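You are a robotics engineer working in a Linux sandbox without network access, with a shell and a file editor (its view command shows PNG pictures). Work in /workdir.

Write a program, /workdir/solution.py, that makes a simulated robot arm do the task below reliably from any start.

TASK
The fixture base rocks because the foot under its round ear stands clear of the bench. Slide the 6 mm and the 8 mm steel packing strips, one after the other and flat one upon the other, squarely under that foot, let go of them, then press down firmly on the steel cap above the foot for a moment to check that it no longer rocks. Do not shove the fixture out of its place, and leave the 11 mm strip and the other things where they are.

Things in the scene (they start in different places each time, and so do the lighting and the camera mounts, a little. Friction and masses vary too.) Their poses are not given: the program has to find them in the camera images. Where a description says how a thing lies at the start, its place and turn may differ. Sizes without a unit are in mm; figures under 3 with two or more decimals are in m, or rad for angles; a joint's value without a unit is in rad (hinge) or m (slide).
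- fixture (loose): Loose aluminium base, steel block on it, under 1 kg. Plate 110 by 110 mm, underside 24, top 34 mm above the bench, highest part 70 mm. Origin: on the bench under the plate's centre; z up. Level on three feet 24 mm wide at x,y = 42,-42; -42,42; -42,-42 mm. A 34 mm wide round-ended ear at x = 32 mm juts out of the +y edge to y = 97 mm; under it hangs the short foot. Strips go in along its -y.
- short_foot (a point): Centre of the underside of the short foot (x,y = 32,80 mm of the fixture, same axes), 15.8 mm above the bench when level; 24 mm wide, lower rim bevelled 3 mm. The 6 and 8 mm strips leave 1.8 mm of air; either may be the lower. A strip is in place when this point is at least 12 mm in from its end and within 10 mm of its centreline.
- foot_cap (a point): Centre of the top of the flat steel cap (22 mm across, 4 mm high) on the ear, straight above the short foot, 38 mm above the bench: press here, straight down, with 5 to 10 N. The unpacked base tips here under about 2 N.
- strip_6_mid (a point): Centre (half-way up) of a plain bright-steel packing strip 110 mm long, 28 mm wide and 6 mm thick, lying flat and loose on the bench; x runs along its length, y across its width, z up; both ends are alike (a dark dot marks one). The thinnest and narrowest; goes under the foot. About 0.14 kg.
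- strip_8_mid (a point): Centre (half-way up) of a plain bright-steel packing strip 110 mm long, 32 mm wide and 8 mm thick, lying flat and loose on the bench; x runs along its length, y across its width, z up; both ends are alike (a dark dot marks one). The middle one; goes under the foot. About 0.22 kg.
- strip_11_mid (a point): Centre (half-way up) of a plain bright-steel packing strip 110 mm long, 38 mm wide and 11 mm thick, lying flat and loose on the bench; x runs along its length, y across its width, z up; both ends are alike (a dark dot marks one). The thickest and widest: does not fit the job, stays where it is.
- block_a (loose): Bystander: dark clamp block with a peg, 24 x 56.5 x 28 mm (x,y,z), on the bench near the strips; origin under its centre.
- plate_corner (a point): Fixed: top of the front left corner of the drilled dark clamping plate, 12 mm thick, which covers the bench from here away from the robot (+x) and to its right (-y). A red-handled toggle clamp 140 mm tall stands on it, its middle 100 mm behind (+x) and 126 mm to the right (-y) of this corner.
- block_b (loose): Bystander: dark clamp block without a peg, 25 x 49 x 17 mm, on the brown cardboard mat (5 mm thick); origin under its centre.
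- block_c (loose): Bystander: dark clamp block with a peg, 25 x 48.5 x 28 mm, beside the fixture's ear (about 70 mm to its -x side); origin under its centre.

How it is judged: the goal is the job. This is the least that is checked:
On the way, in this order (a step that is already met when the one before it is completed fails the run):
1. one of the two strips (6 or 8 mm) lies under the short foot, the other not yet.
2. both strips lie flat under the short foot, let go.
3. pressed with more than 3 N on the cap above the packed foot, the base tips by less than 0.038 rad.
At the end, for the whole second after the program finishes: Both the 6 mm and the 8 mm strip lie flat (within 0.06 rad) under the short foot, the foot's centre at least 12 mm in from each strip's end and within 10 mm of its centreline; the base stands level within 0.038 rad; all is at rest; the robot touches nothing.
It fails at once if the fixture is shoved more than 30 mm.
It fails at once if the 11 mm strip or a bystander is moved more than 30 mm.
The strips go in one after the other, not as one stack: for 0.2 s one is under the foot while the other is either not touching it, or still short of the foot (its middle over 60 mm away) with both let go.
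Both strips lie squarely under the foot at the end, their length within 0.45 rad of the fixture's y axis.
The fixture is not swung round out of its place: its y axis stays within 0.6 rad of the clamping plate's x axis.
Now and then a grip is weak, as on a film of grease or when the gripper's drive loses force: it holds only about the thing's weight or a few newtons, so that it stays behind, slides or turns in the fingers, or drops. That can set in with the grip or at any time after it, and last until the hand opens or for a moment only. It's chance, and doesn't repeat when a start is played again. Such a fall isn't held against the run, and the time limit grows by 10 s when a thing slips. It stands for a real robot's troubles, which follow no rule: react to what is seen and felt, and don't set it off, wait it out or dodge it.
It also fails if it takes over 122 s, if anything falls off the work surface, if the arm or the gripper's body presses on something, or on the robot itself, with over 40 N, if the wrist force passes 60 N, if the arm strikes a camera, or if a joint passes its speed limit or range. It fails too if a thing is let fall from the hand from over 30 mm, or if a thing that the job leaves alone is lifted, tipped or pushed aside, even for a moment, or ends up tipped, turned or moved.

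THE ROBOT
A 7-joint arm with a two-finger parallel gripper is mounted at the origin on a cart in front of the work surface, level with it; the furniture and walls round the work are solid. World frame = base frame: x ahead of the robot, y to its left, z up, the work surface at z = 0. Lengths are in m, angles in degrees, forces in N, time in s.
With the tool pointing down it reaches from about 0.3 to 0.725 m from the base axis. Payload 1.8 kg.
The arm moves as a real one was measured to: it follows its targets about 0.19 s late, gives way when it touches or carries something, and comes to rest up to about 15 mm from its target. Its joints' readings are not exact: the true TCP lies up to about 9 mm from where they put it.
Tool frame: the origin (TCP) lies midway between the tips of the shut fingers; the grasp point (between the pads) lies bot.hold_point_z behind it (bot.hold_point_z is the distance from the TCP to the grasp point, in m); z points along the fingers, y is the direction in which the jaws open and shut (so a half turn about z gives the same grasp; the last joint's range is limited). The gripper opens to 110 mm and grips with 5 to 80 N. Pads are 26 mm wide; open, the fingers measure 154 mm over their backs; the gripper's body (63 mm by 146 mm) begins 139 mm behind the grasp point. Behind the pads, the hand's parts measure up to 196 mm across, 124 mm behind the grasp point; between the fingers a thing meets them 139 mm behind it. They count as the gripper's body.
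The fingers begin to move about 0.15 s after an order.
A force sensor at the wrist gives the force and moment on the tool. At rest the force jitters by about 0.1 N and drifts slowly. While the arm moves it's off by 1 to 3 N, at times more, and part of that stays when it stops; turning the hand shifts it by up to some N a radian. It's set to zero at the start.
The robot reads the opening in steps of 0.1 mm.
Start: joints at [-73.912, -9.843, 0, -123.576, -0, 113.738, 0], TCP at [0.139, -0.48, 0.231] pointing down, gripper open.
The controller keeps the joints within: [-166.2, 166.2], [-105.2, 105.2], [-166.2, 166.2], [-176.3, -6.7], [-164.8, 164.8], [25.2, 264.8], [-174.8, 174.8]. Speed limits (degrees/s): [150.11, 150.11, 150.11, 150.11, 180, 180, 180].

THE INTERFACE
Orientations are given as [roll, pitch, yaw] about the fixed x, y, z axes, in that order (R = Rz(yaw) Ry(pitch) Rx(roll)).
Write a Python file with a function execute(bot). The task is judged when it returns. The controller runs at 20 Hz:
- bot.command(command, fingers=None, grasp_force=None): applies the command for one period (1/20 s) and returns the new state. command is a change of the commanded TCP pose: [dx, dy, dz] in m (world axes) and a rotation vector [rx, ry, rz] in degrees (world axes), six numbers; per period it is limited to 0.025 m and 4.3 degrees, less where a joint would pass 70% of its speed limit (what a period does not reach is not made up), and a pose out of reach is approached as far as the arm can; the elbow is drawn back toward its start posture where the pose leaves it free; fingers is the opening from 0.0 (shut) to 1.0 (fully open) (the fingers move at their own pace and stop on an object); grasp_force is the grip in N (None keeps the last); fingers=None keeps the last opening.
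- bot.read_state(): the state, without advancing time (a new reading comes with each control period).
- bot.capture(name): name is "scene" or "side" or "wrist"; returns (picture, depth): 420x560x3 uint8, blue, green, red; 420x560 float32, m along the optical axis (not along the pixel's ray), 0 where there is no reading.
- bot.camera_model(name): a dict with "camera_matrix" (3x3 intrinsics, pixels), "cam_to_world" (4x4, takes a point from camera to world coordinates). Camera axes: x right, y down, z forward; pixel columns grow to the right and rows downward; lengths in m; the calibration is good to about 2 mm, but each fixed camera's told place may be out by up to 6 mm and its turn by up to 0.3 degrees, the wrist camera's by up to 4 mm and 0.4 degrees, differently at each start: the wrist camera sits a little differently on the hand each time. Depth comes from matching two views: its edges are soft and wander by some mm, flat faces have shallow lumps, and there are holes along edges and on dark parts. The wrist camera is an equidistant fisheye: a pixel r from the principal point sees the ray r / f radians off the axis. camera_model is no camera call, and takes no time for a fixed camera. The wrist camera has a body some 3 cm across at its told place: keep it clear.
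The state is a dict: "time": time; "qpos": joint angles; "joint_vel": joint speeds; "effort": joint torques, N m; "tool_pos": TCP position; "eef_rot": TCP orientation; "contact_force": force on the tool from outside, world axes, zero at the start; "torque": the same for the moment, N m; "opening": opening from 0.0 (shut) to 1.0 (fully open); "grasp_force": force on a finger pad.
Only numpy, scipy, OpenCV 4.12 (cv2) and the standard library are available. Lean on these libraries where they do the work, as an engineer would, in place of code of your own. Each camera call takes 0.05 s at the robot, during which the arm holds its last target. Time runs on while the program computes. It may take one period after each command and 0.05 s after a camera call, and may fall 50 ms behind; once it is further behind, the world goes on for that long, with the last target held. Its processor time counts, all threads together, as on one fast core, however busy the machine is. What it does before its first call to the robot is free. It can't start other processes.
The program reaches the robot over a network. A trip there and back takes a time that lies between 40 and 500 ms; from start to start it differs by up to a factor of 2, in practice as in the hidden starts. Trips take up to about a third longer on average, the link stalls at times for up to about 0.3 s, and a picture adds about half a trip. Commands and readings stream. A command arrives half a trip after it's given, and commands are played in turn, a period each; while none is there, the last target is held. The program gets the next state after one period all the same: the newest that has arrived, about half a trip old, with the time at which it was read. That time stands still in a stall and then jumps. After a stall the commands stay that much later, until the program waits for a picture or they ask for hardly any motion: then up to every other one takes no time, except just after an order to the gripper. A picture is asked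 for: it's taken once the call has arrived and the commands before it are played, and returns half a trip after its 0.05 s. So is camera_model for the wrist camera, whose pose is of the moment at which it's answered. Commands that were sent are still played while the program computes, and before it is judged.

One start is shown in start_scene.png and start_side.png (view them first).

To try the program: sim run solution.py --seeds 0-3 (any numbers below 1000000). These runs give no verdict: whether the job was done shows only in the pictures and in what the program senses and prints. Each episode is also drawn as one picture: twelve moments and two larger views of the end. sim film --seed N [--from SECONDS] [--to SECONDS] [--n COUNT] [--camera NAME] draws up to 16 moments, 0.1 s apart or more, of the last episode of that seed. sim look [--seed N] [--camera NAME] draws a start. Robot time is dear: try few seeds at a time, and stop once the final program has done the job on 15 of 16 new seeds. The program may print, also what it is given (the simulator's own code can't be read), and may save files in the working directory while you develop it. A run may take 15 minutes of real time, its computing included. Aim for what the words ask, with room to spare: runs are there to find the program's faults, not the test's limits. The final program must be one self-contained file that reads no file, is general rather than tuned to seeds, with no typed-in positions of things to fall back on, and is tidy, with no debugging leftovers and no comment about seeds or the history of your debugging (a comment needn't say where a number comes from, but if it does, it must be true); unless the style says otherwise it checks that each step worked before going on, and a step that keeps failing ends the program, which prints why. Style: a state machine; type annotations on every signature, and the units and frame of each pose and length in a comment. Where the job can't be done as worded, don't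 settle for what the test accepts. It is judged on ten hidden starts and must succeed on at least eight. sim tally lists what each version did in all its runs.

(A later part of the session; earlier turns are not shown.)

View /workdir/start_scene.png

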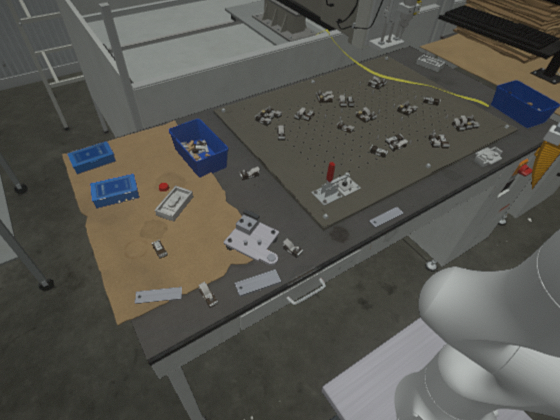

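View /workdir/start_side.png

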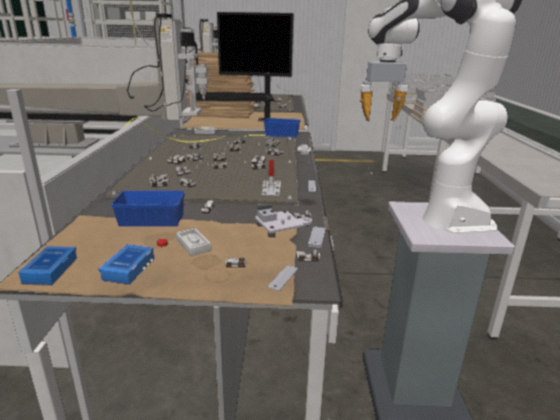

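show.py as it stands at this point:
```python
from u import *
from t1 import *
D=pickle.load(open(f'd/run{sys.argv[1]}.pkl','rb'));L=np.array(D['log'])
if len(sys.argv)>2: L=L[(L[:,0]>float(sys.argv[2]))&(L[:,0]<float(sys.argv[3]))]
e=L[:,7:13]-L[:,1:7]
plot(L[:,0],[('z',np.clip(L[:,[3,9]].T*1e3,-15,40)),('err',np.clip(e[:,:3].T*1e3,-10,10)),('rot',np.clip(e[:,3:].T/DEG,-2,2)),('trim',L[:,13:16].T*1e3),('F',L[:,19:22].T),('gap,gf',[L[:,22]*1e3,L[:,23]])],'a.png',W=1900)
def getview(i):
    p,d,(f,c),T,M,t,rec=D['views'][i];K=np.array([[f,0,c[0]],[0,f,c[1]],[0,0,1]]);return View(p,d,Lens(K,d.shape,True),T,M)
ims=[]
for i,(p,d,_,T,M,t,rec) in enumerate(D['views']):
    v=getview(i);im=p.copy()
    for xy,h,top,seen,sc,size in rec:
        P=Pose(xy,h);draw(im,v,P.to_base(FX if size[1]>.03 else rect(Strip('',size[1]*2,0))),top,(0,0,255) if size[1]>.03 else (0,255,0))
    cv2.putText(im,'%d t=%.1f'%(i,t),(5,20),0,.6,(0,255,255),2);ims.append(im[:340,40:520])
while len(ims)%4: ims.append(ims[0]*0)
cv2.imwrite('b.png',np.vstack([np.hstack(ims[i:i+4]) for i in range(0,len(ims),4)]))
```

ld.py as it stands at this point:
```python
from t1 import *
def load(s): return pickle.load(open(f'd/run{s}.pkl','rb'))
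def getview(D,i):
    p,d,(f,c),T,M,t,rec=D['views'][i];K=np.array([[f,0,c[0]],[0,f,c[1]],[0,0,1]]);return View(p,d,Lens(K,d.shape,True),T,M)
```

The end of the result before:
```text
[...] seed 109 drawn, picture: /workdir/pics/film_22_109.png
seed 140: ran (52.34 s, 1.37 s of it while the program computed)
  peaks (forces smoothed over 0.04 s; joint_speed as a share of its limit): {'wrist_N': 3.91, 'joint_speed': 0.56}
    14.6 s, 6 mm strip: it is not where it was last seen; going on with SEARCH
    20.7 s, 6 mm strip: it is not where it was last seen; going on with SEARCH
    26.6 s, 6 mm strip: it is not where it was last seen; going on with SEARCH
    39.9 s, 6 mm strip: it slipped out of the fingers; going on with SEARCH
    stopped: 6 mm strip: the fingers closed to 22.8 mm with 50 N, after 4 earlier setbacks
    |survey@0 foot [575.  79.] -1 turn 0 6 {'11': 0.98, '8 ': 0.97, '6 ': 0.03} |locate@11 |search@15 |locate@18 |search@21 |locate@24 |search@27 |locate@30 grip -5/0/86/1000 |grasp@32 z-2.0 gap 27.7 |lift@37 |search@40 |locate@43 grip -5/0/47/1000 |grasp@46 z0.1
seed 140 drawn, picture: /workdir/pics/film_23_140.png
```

```bash
cd /workdir; python3 show.py 140; cp b.png b1.png; cp a.png a1.png; python3 show.py 109 55 92
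```

View /workdir/a.png

View /workdir/b.png

View /workdir/b1.png

View /workdir/a1.png

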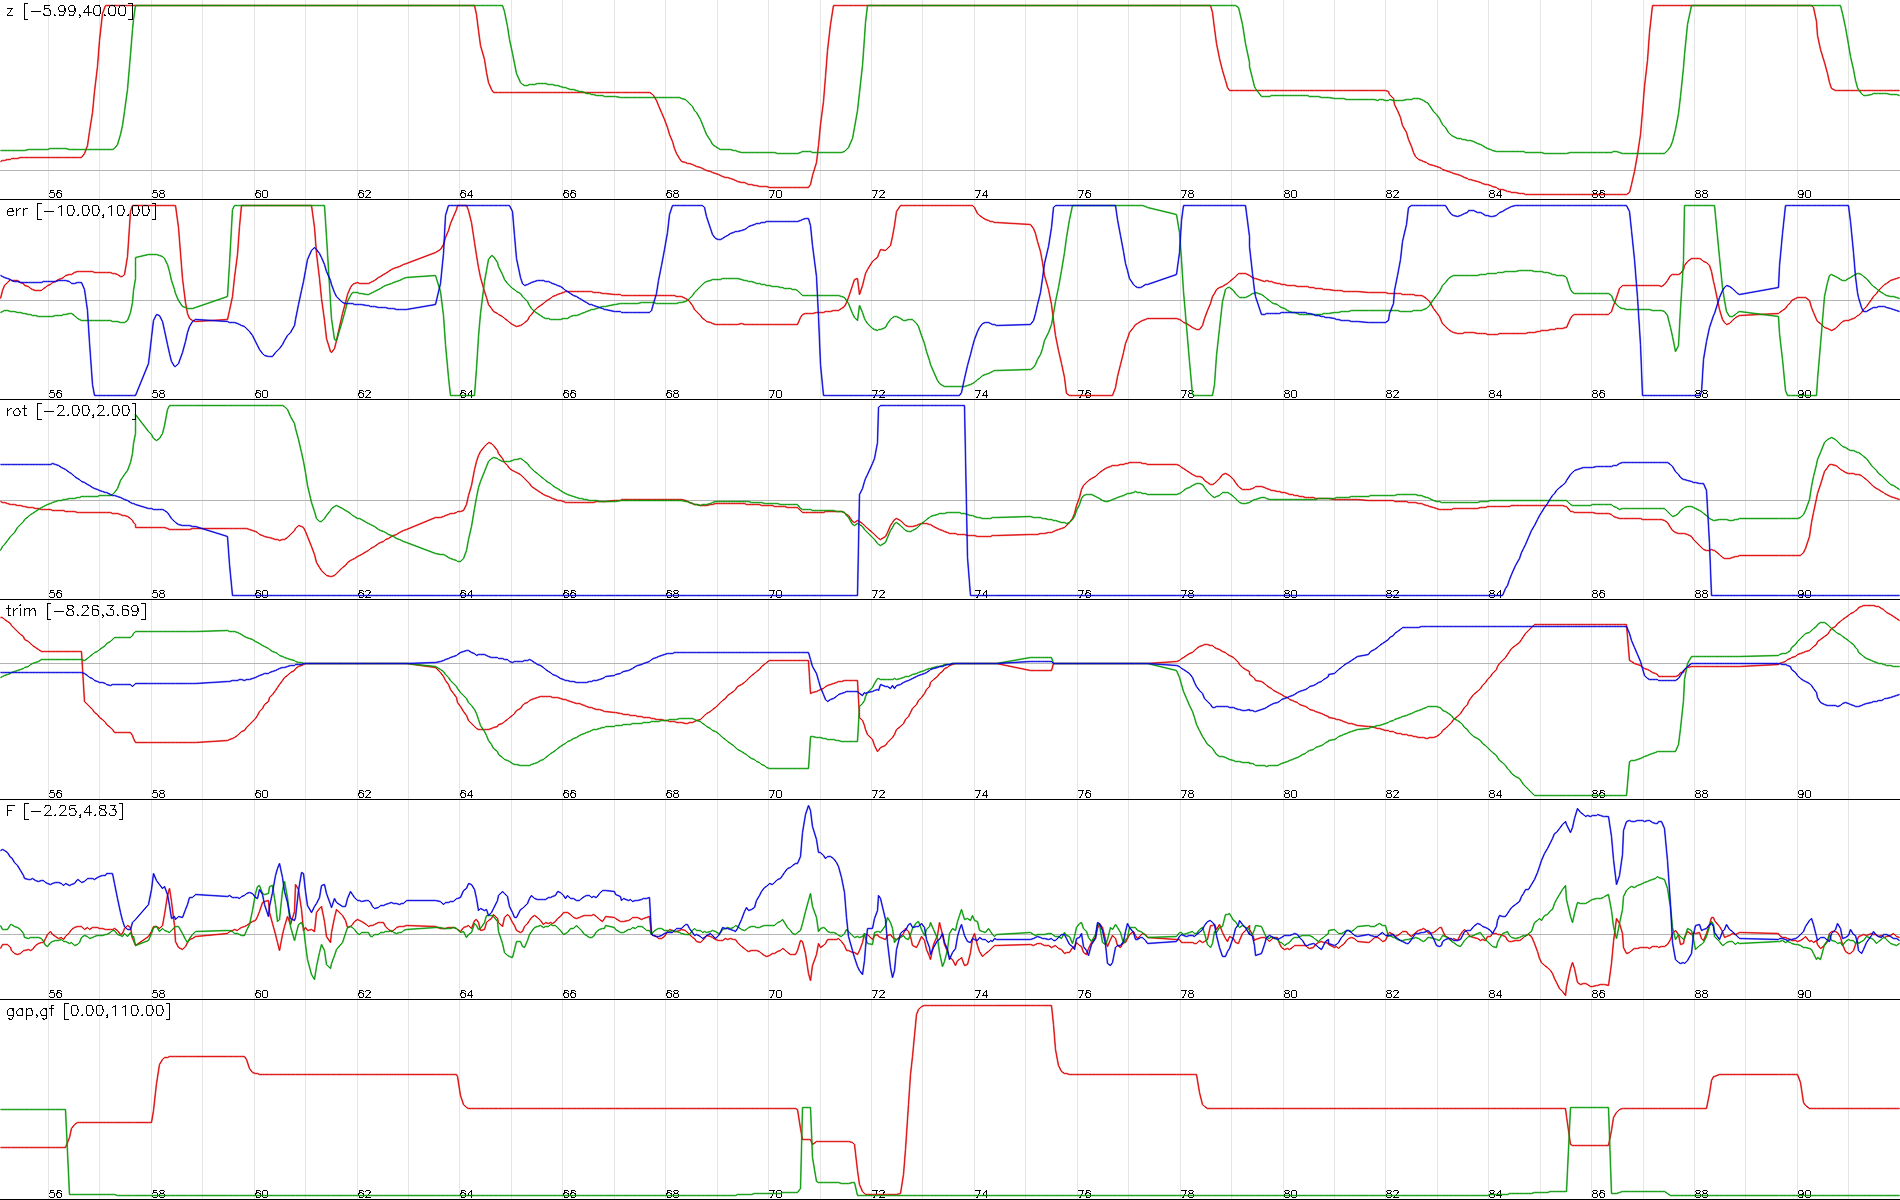

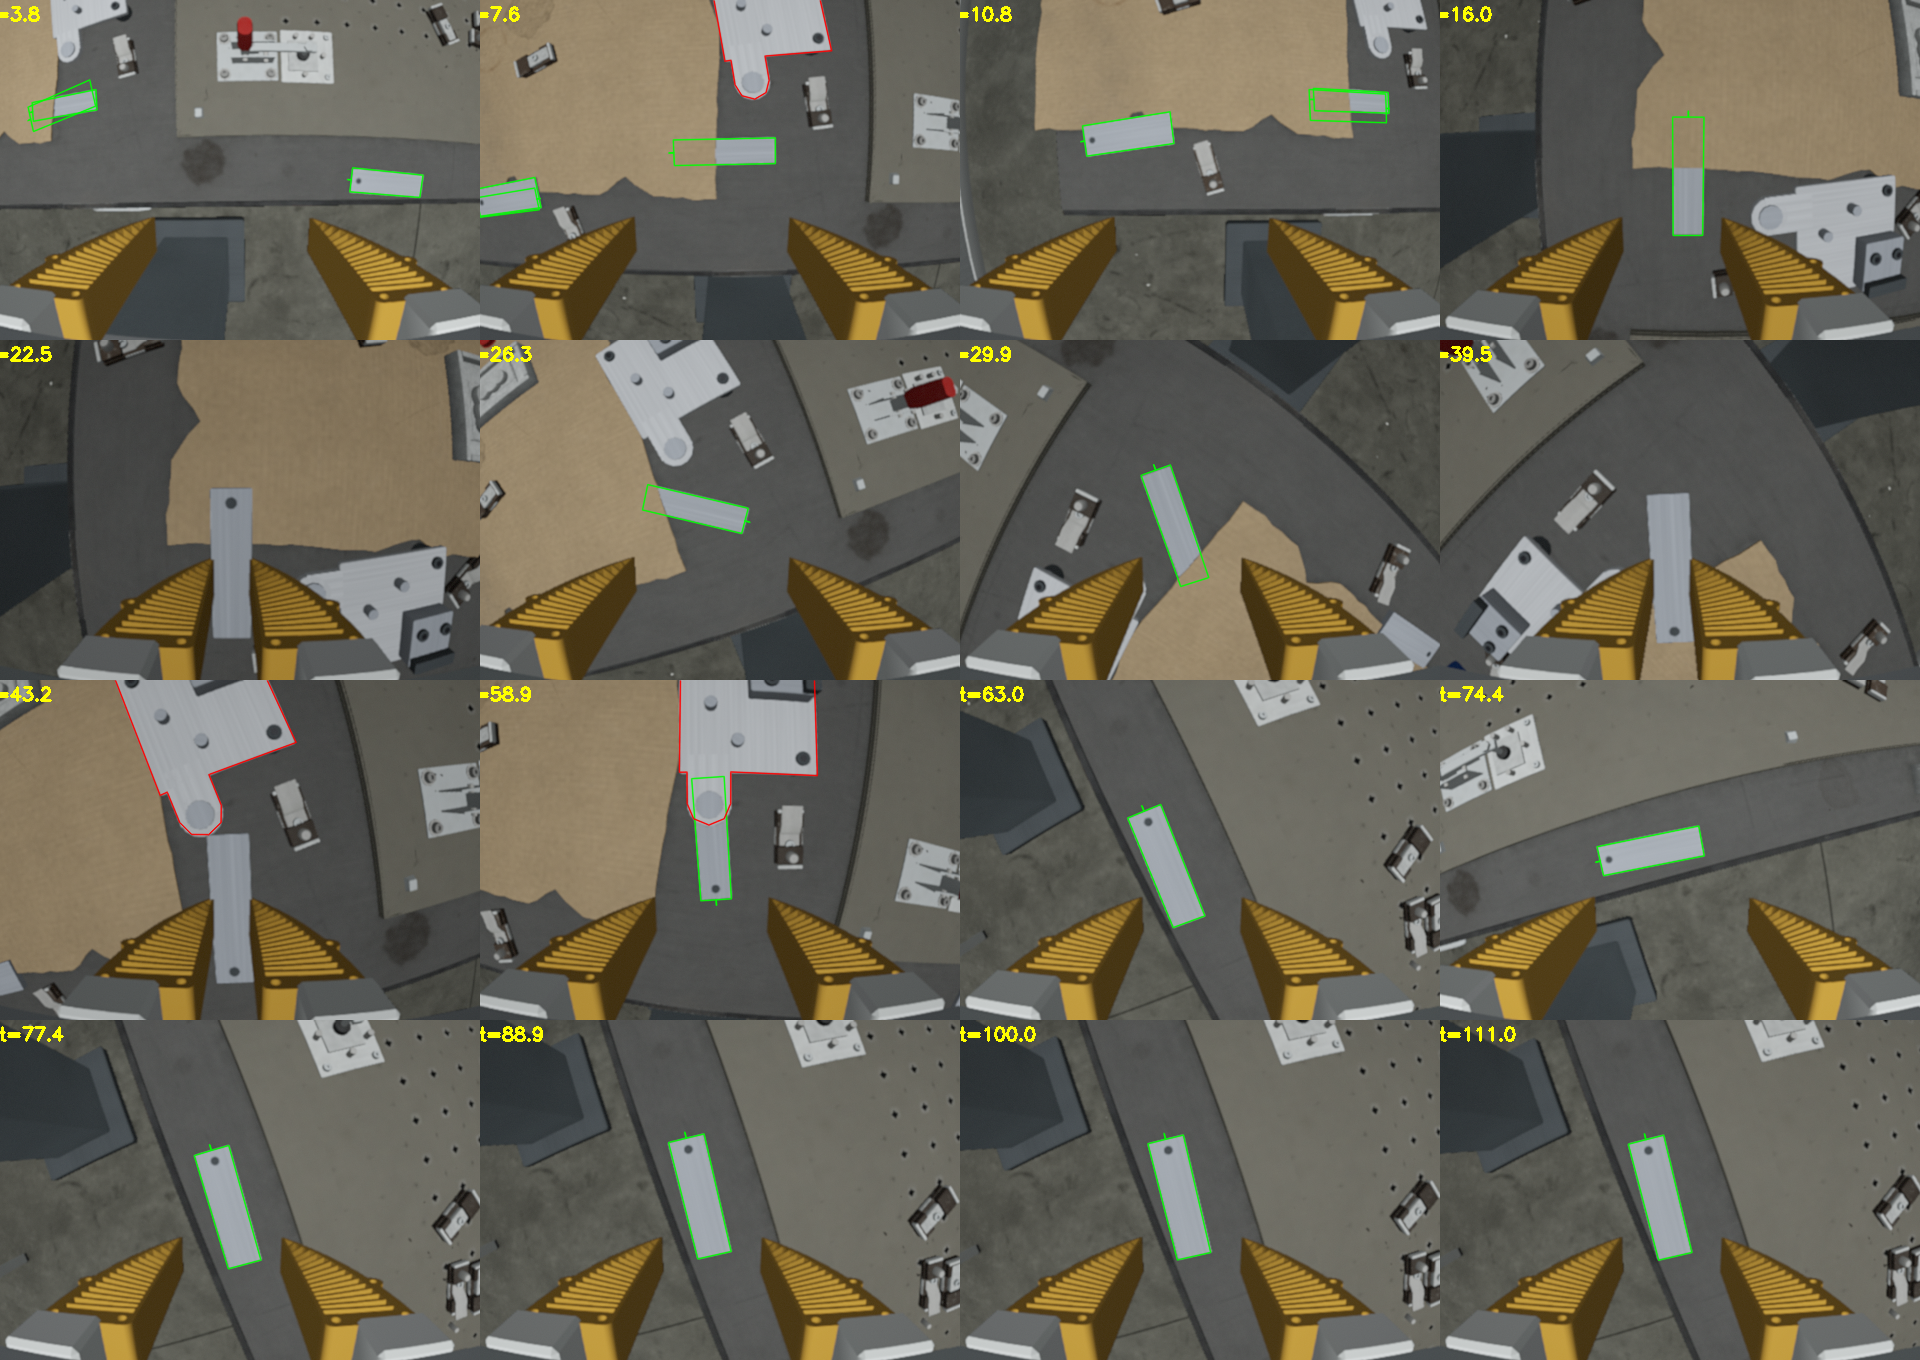

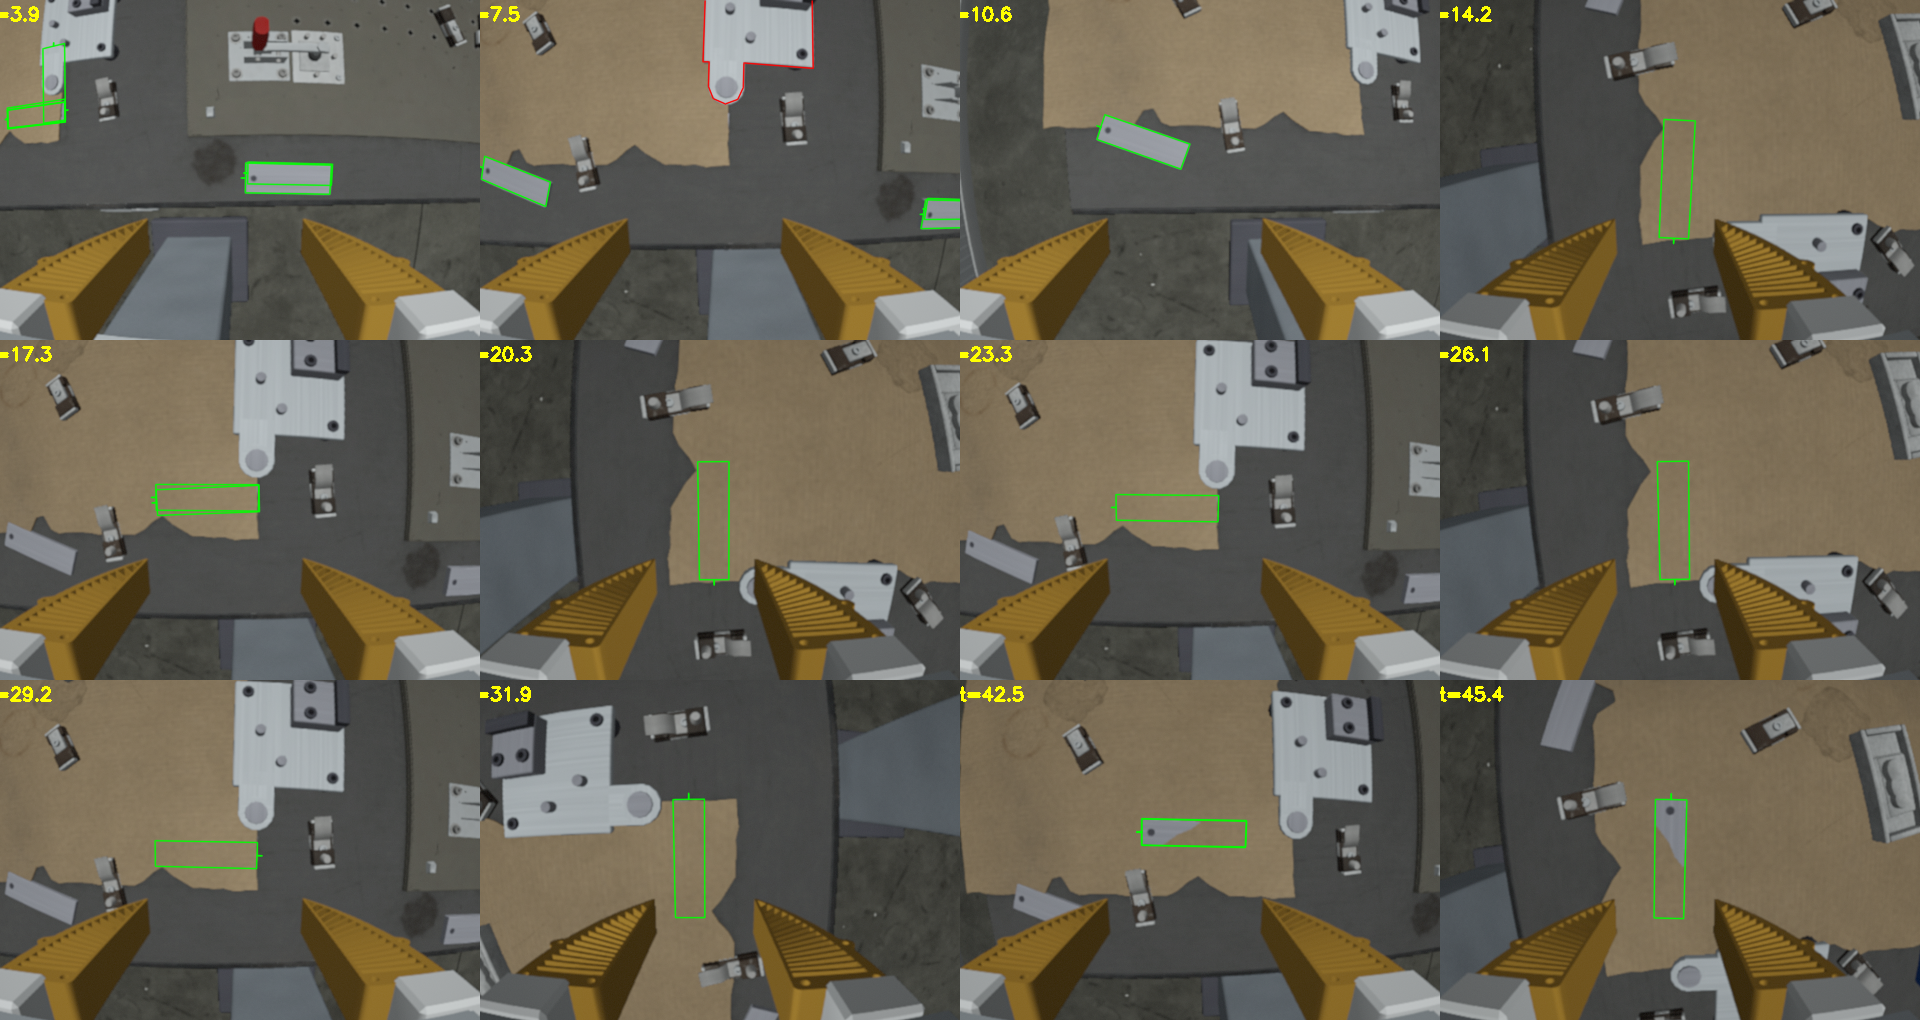

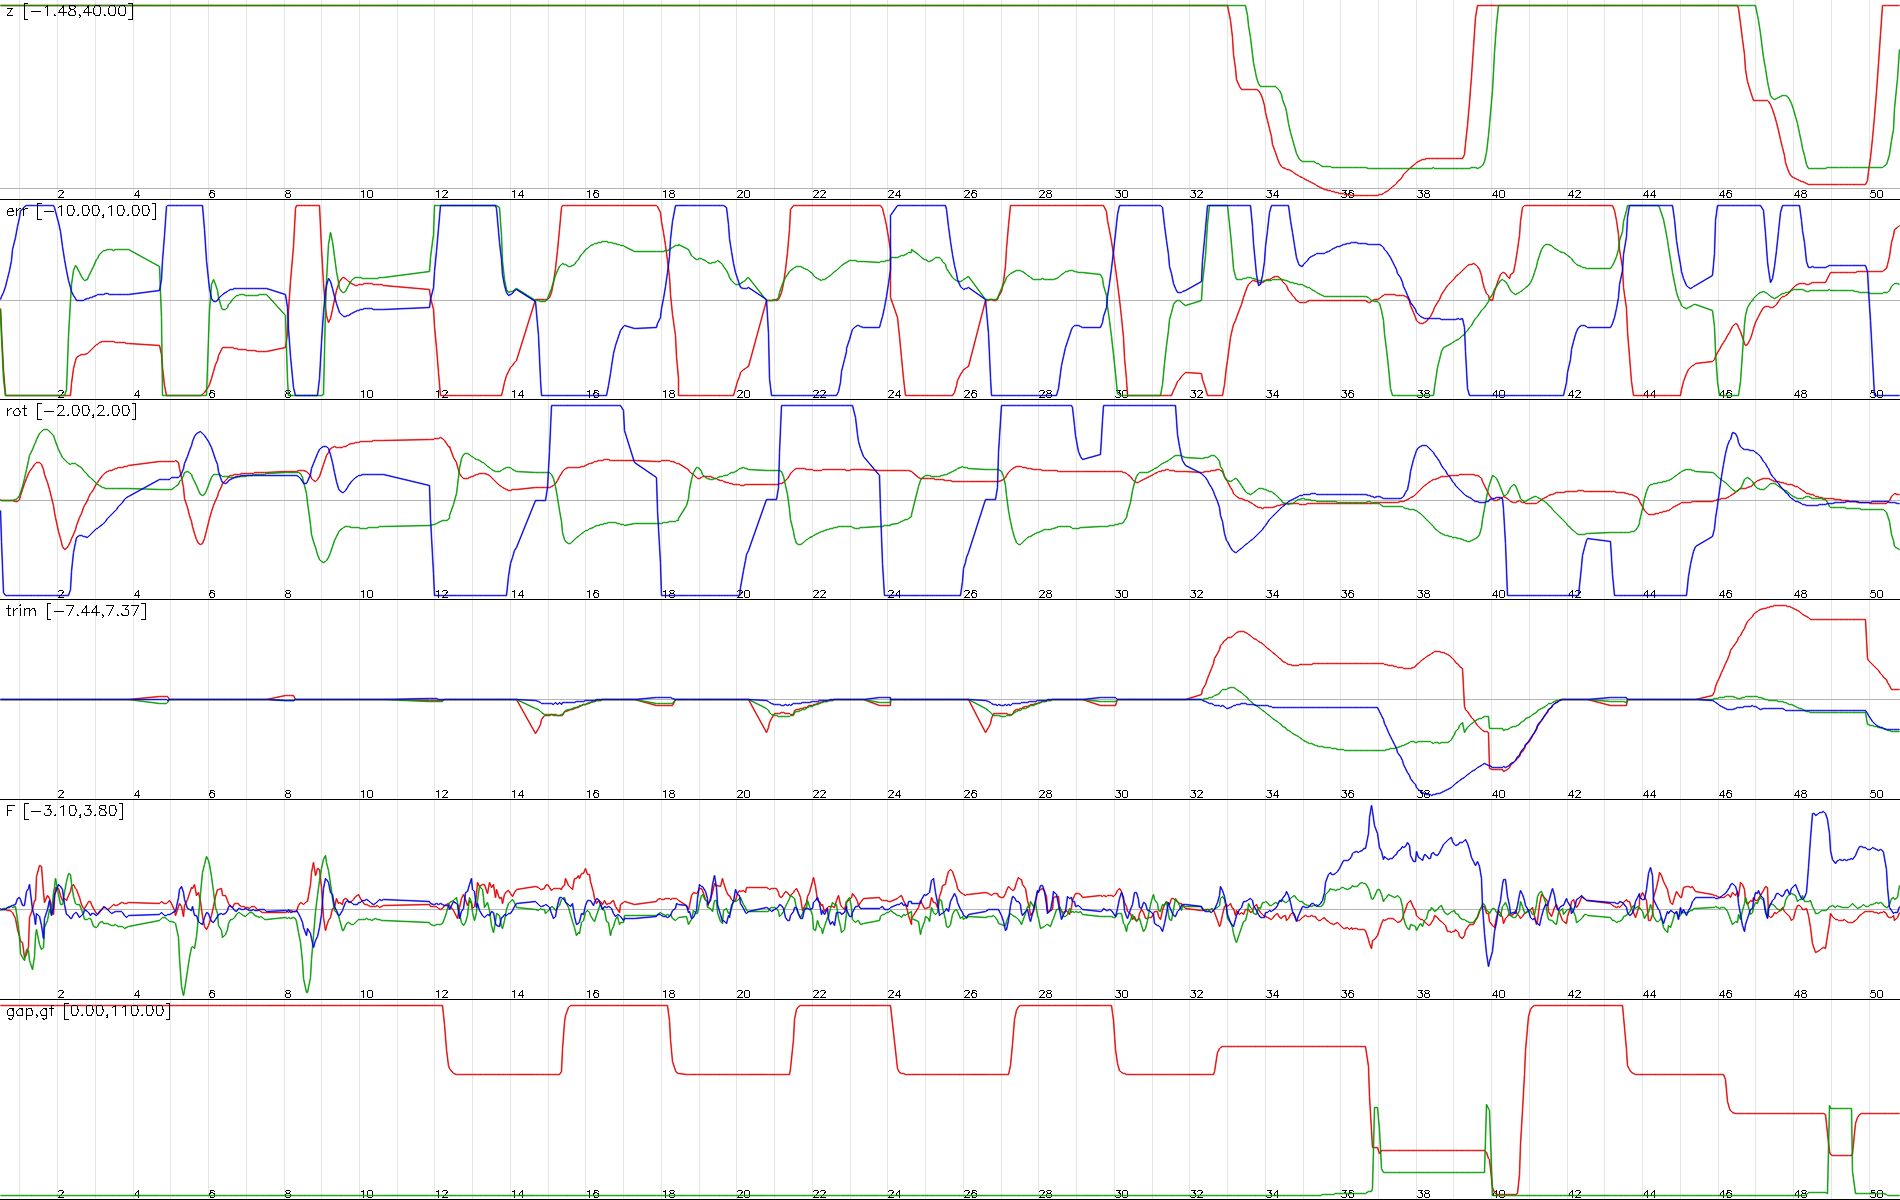

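```bash
cd /workdir; python3 - <<'E'
from ld import *
np.set_printoptions(precision=2)
for s,rs in ((109,[(70.3,72),(85.3,86.5)]),(140,[(36.4,37.3),(39.4,40.1),(48.6,49.5)])):
    L=np.array(load(s)['log'])
    for a,b in rs:
        l=L[(L[:,0]>a)&(L[:,0]<b)];print(s);print(np.c_[l[:,0],l[:,22]*1e3-l[:,23]*.062,l[:,23],l[:,9]*1e3,l[:,21]].T)
for s in (0,1,21,148,151,109,140):
    D=load(s);o=[]
    for i in range(len(D['views'])):
        v=getview(D,i);m=v.grey&(v.light[...,0]>1.15)&(abs(v.height-.0085)<.003)&v.in_reach();m=cv2.erode(m.astype(np.uint8),np.ones((5,5)))>0
        if m.sum()>100:o.append((round(float(np.percentile(v.light[...,0][m],10)),2),round(float(np.median(v.light[...,0][v.mat])),2) if v.mat.sum()>3000 else 0))
    print(s,o)
E
```

```text
109
[[70.32 70.37 70.42 70.47 70.52 70.57 70.62 70.67 70.72 70.77 70.82 70.86 70.92 70.97 71.02 71.07 71.11 71.15 71.21 71.26 71.33 71.36 71.42 71.47 71.52 71.55 71.62 71.67 71.72 71.77 71.82 71.87
  71.89 71.92]
 [49.95 49.95 49.95 49.95 49.95 49.44 38.44 28.99 28.99 28.99 28.99 27.95 30.28 30.54 30.54 30.54 30.54 30.54 30.54 30.54 30.54 30.54 30.54 30.54 30.41 30.28 29.76 28.86 14.11  5.82  2.07  0.78
   0.52  0.52]
 [ 1.21  1.23  1.26  1.27  1.29  1.27  3.59 50.88 50.78 50.79 50.82 21.77  7.91  7.31  7.09  7.05  7.03  7.03  7.04  7.03  7.03  7.03  6.94  6.8   6.74  6.85  7.03  6.96  0.    0.    0.    0.
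   0.    0.  ]
 [ 4.15  4.15  4.14  4.14  4.14  4.13  4.25  4.42  4.44  4.44  4.43  4.38  4.3   4.26  4.25  4.25  4.24  4.24  4.23  4.23  4.23  4.23  4.34  4.51  4.92  5.4   7.65 10.44 14.47 18.92 25.24 32.18
  35.74 40.44]
 [ 2.31  2.46  2.5   2.57  2.66  2.63  2.9   3.8   4.47  4.83  4.62  4.03  3.55  3.05  3.07  2.96  2.83  2.92  2.93  2.84  2.68  2.56  2.14  1.55  0.64 -0.05 -0.58 -0.85 -1.19 -1.33 -1.49 -0.95
  -0.49  0.24]]
109
[[85.33 85.38 85.42 85.48 85.52 85.59 85.63 85.67 85.72 85.79 85.83 85.88 85.92 85.98 86.03 86.09 86.12 86.17 86.23 86.26 86.33 86.39 86.43 86.47]
 [49.95 49.95 49.95 49.95 45.29 26.01 25.49 25.49 25.49 25.49 25.49 25.49 25.49 25.49 25.49 25.49 25.49 25.49 25.49 25.49 25.49 37.01 44.65 47.75]
 [ 1.96  2.05  2.13  2.12  1.93 50.39 50.48 50.56 50.54 50.54 50.54 50.54 50.54 50.54 50.54 50.54 50.54 50.54 50.54 50.54 50.54  0.96  0.73  0.87]
 [ 4.07  4.04  4.01  4.02  4.04  4.35  4.34  4.33  4.33  4.33  4.33  4.33  4.33  4.33  4.33  4.33  4.33  4.32  4.33  4.33  4.34  4.42  4.52  4.48]
 [ 3.82  3.94  4.09  4.22  4.11  3.8   3.98  4.31  4.71  4.57  4.47  4.39  4.43  4.4   4.44  4.44  4.47  4.44  4.42  4.4   4.41  3.65  2.79  1.87]]
140
[[36.41 36.47 36.51 36.57 36.61 36.66 36.73 36.77 36.83 36.85 36.89 36.97 37.02 37.07 37.12 37.16 37.23 37.27]
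 [85.93 85.93 85.93 85.93 85.93 85.93 74.41 56.94 37.27 27.18 24.59 24.59 21.74 24.59 24.98 25.11 25.11 25.11]
 [ 0.96  0.98  1.    1.02  1.03  1.05  1.83  1.87  1.79  4.01 50.42 50.43 38.19 15.09 13.26 13.11 13.06 13.06]
 [ 4.52  4.51  4.51  4.5   4.5   4.49  4.35  4.31  4.33  4.36  4.39  4.39  4.39  4.36  4.34  4.35  4.35  4.35]
 [ 2.11  2.09  2.11  2.14  2.21  2.23  2.76  3.36  3.8   3.55  3.04  2.77  2.26  2.1   1.83  1.91  1.85  1.81]]
140
[[39.42 39.46 39.52 39.58 39.62 39.67 39.73 39.77 39.82 39.87 39.92 39.95 40.02 40.08]
 [25.11 25.11 25.11 25.11 25.11 25.11 25.11 24.98 24.98 21.61 18.12 17.47  4.53  1.29]
 [13.05 13.05 13.05 13.05 13.08 12.98 12.83 12.79 13.01 52.56 50.03 48.73  0.    0.  ]
 [ 4.41  4.42  4.42  4.42  4.41  4.49  4.69  5.02  5.89  7.77 11.61 13.83 21.33 29.57]
 [ 2.16  1.88  1.74  1.6   1.74  1.55  1.13  0.1  -0.85 -1.58 -2.06 -1.88 -1.52 -0.81]]
140
[[48.63 48.69 48.75 48.79 48.85 48.9  48.94 48.98 49.02 49.1  49.15 49.18 49.22 49.3  49.35 49.39 49.44 49.49]
 [47.11 47.11 47.11 47.11 46.59 35.59 22.13 20.06 19.8  19.67 19.67 19.67 19.67 19.67 19.67 19.67 19.67 19.67]
 [ 1.34  1.34  1.35  1.35  1.35  0.98 51.67 50.03 49.98 49.91 49.91 49.91 49.91 49.91 49.91 49.91 49.91 49.91]
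 [ 4.38  4.39  4.39  4.38  4.38  4.49  4.55  4.58  4.58  4.58  4.58  4.57  4.57  4.57  4.57  4.57  4.57  4.57]
 [ 3.46  3.53  3.53  3.55  3.51  3.28  2.78  2.16  1.81  1.68  1.78  1.77  1.8   1.79  1.82  1.79  1.81  1.81]]
0 [(1.92, 1.16), (2.07, 1.19), (1.9, 1.1), (2.06, 0), (1.91, 1.22), (1.96, 1.22), (1.92, 1.09), (1.91, 1.08), (2.16, 1.22)]
1 [(1.8, 1.17), (1.78, 1.19), (1.79, 1.2), (1.79, 1.14), (1.8, 1.17), (1.8, 1.18), (1.62, 1.26), (1.8, 1.17), (1.76, 1.17)]
21 [(1.76, 1.26), (1.8, 1.31), (1.78, 1.28), (1.87, 1.36), (1.83, 1.35), (1.82, 1.31), (1.87, 1.3), (1.84, 1.35), (1.8, 1.31)]
148 [(1.71, 1.26), (1.7, 1.27), (1.71, 1.28), (1.78, 1.28), (1.77, 1.31), (1.78, 1.31), (1.91, 1.38), (1.88, 1.35), (1.8, 1.33), (1.76, 1.31)]
151 [(1.91, 1.16), (1.88, 1.2), (1.91, 1.19), (2.0, 0), (1.95, 1.23), (1.94, 1.22), (2.01, 1.23), (2.04, 1.26), (1.96, 1.23), (1.94, 1.23)]
109 [(1.97, 1.27), (2.02, 1.31), (1.99, 1.3), (2.08, 1.33), (2.01, 1.32), (2.09, 1.38), (2.09, 1.34), (1.99, 1.33), (2.07, 0), (2.02, 0), (2.05, 0), (2.07, 0), (2.07, 0), (2.05, 0)]
140 [(1.91, 1.2), (1.91, 1.23), (1.94, 1.23), (1.99, 1.28), (1.95, 1.26), (1.99, 1.28), (1.95, 1.25), (1.96, 1.28), (1.95, 1.25), (2.04, 1.31), (2.01, 1.26), (1.97, 1.28)]
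```

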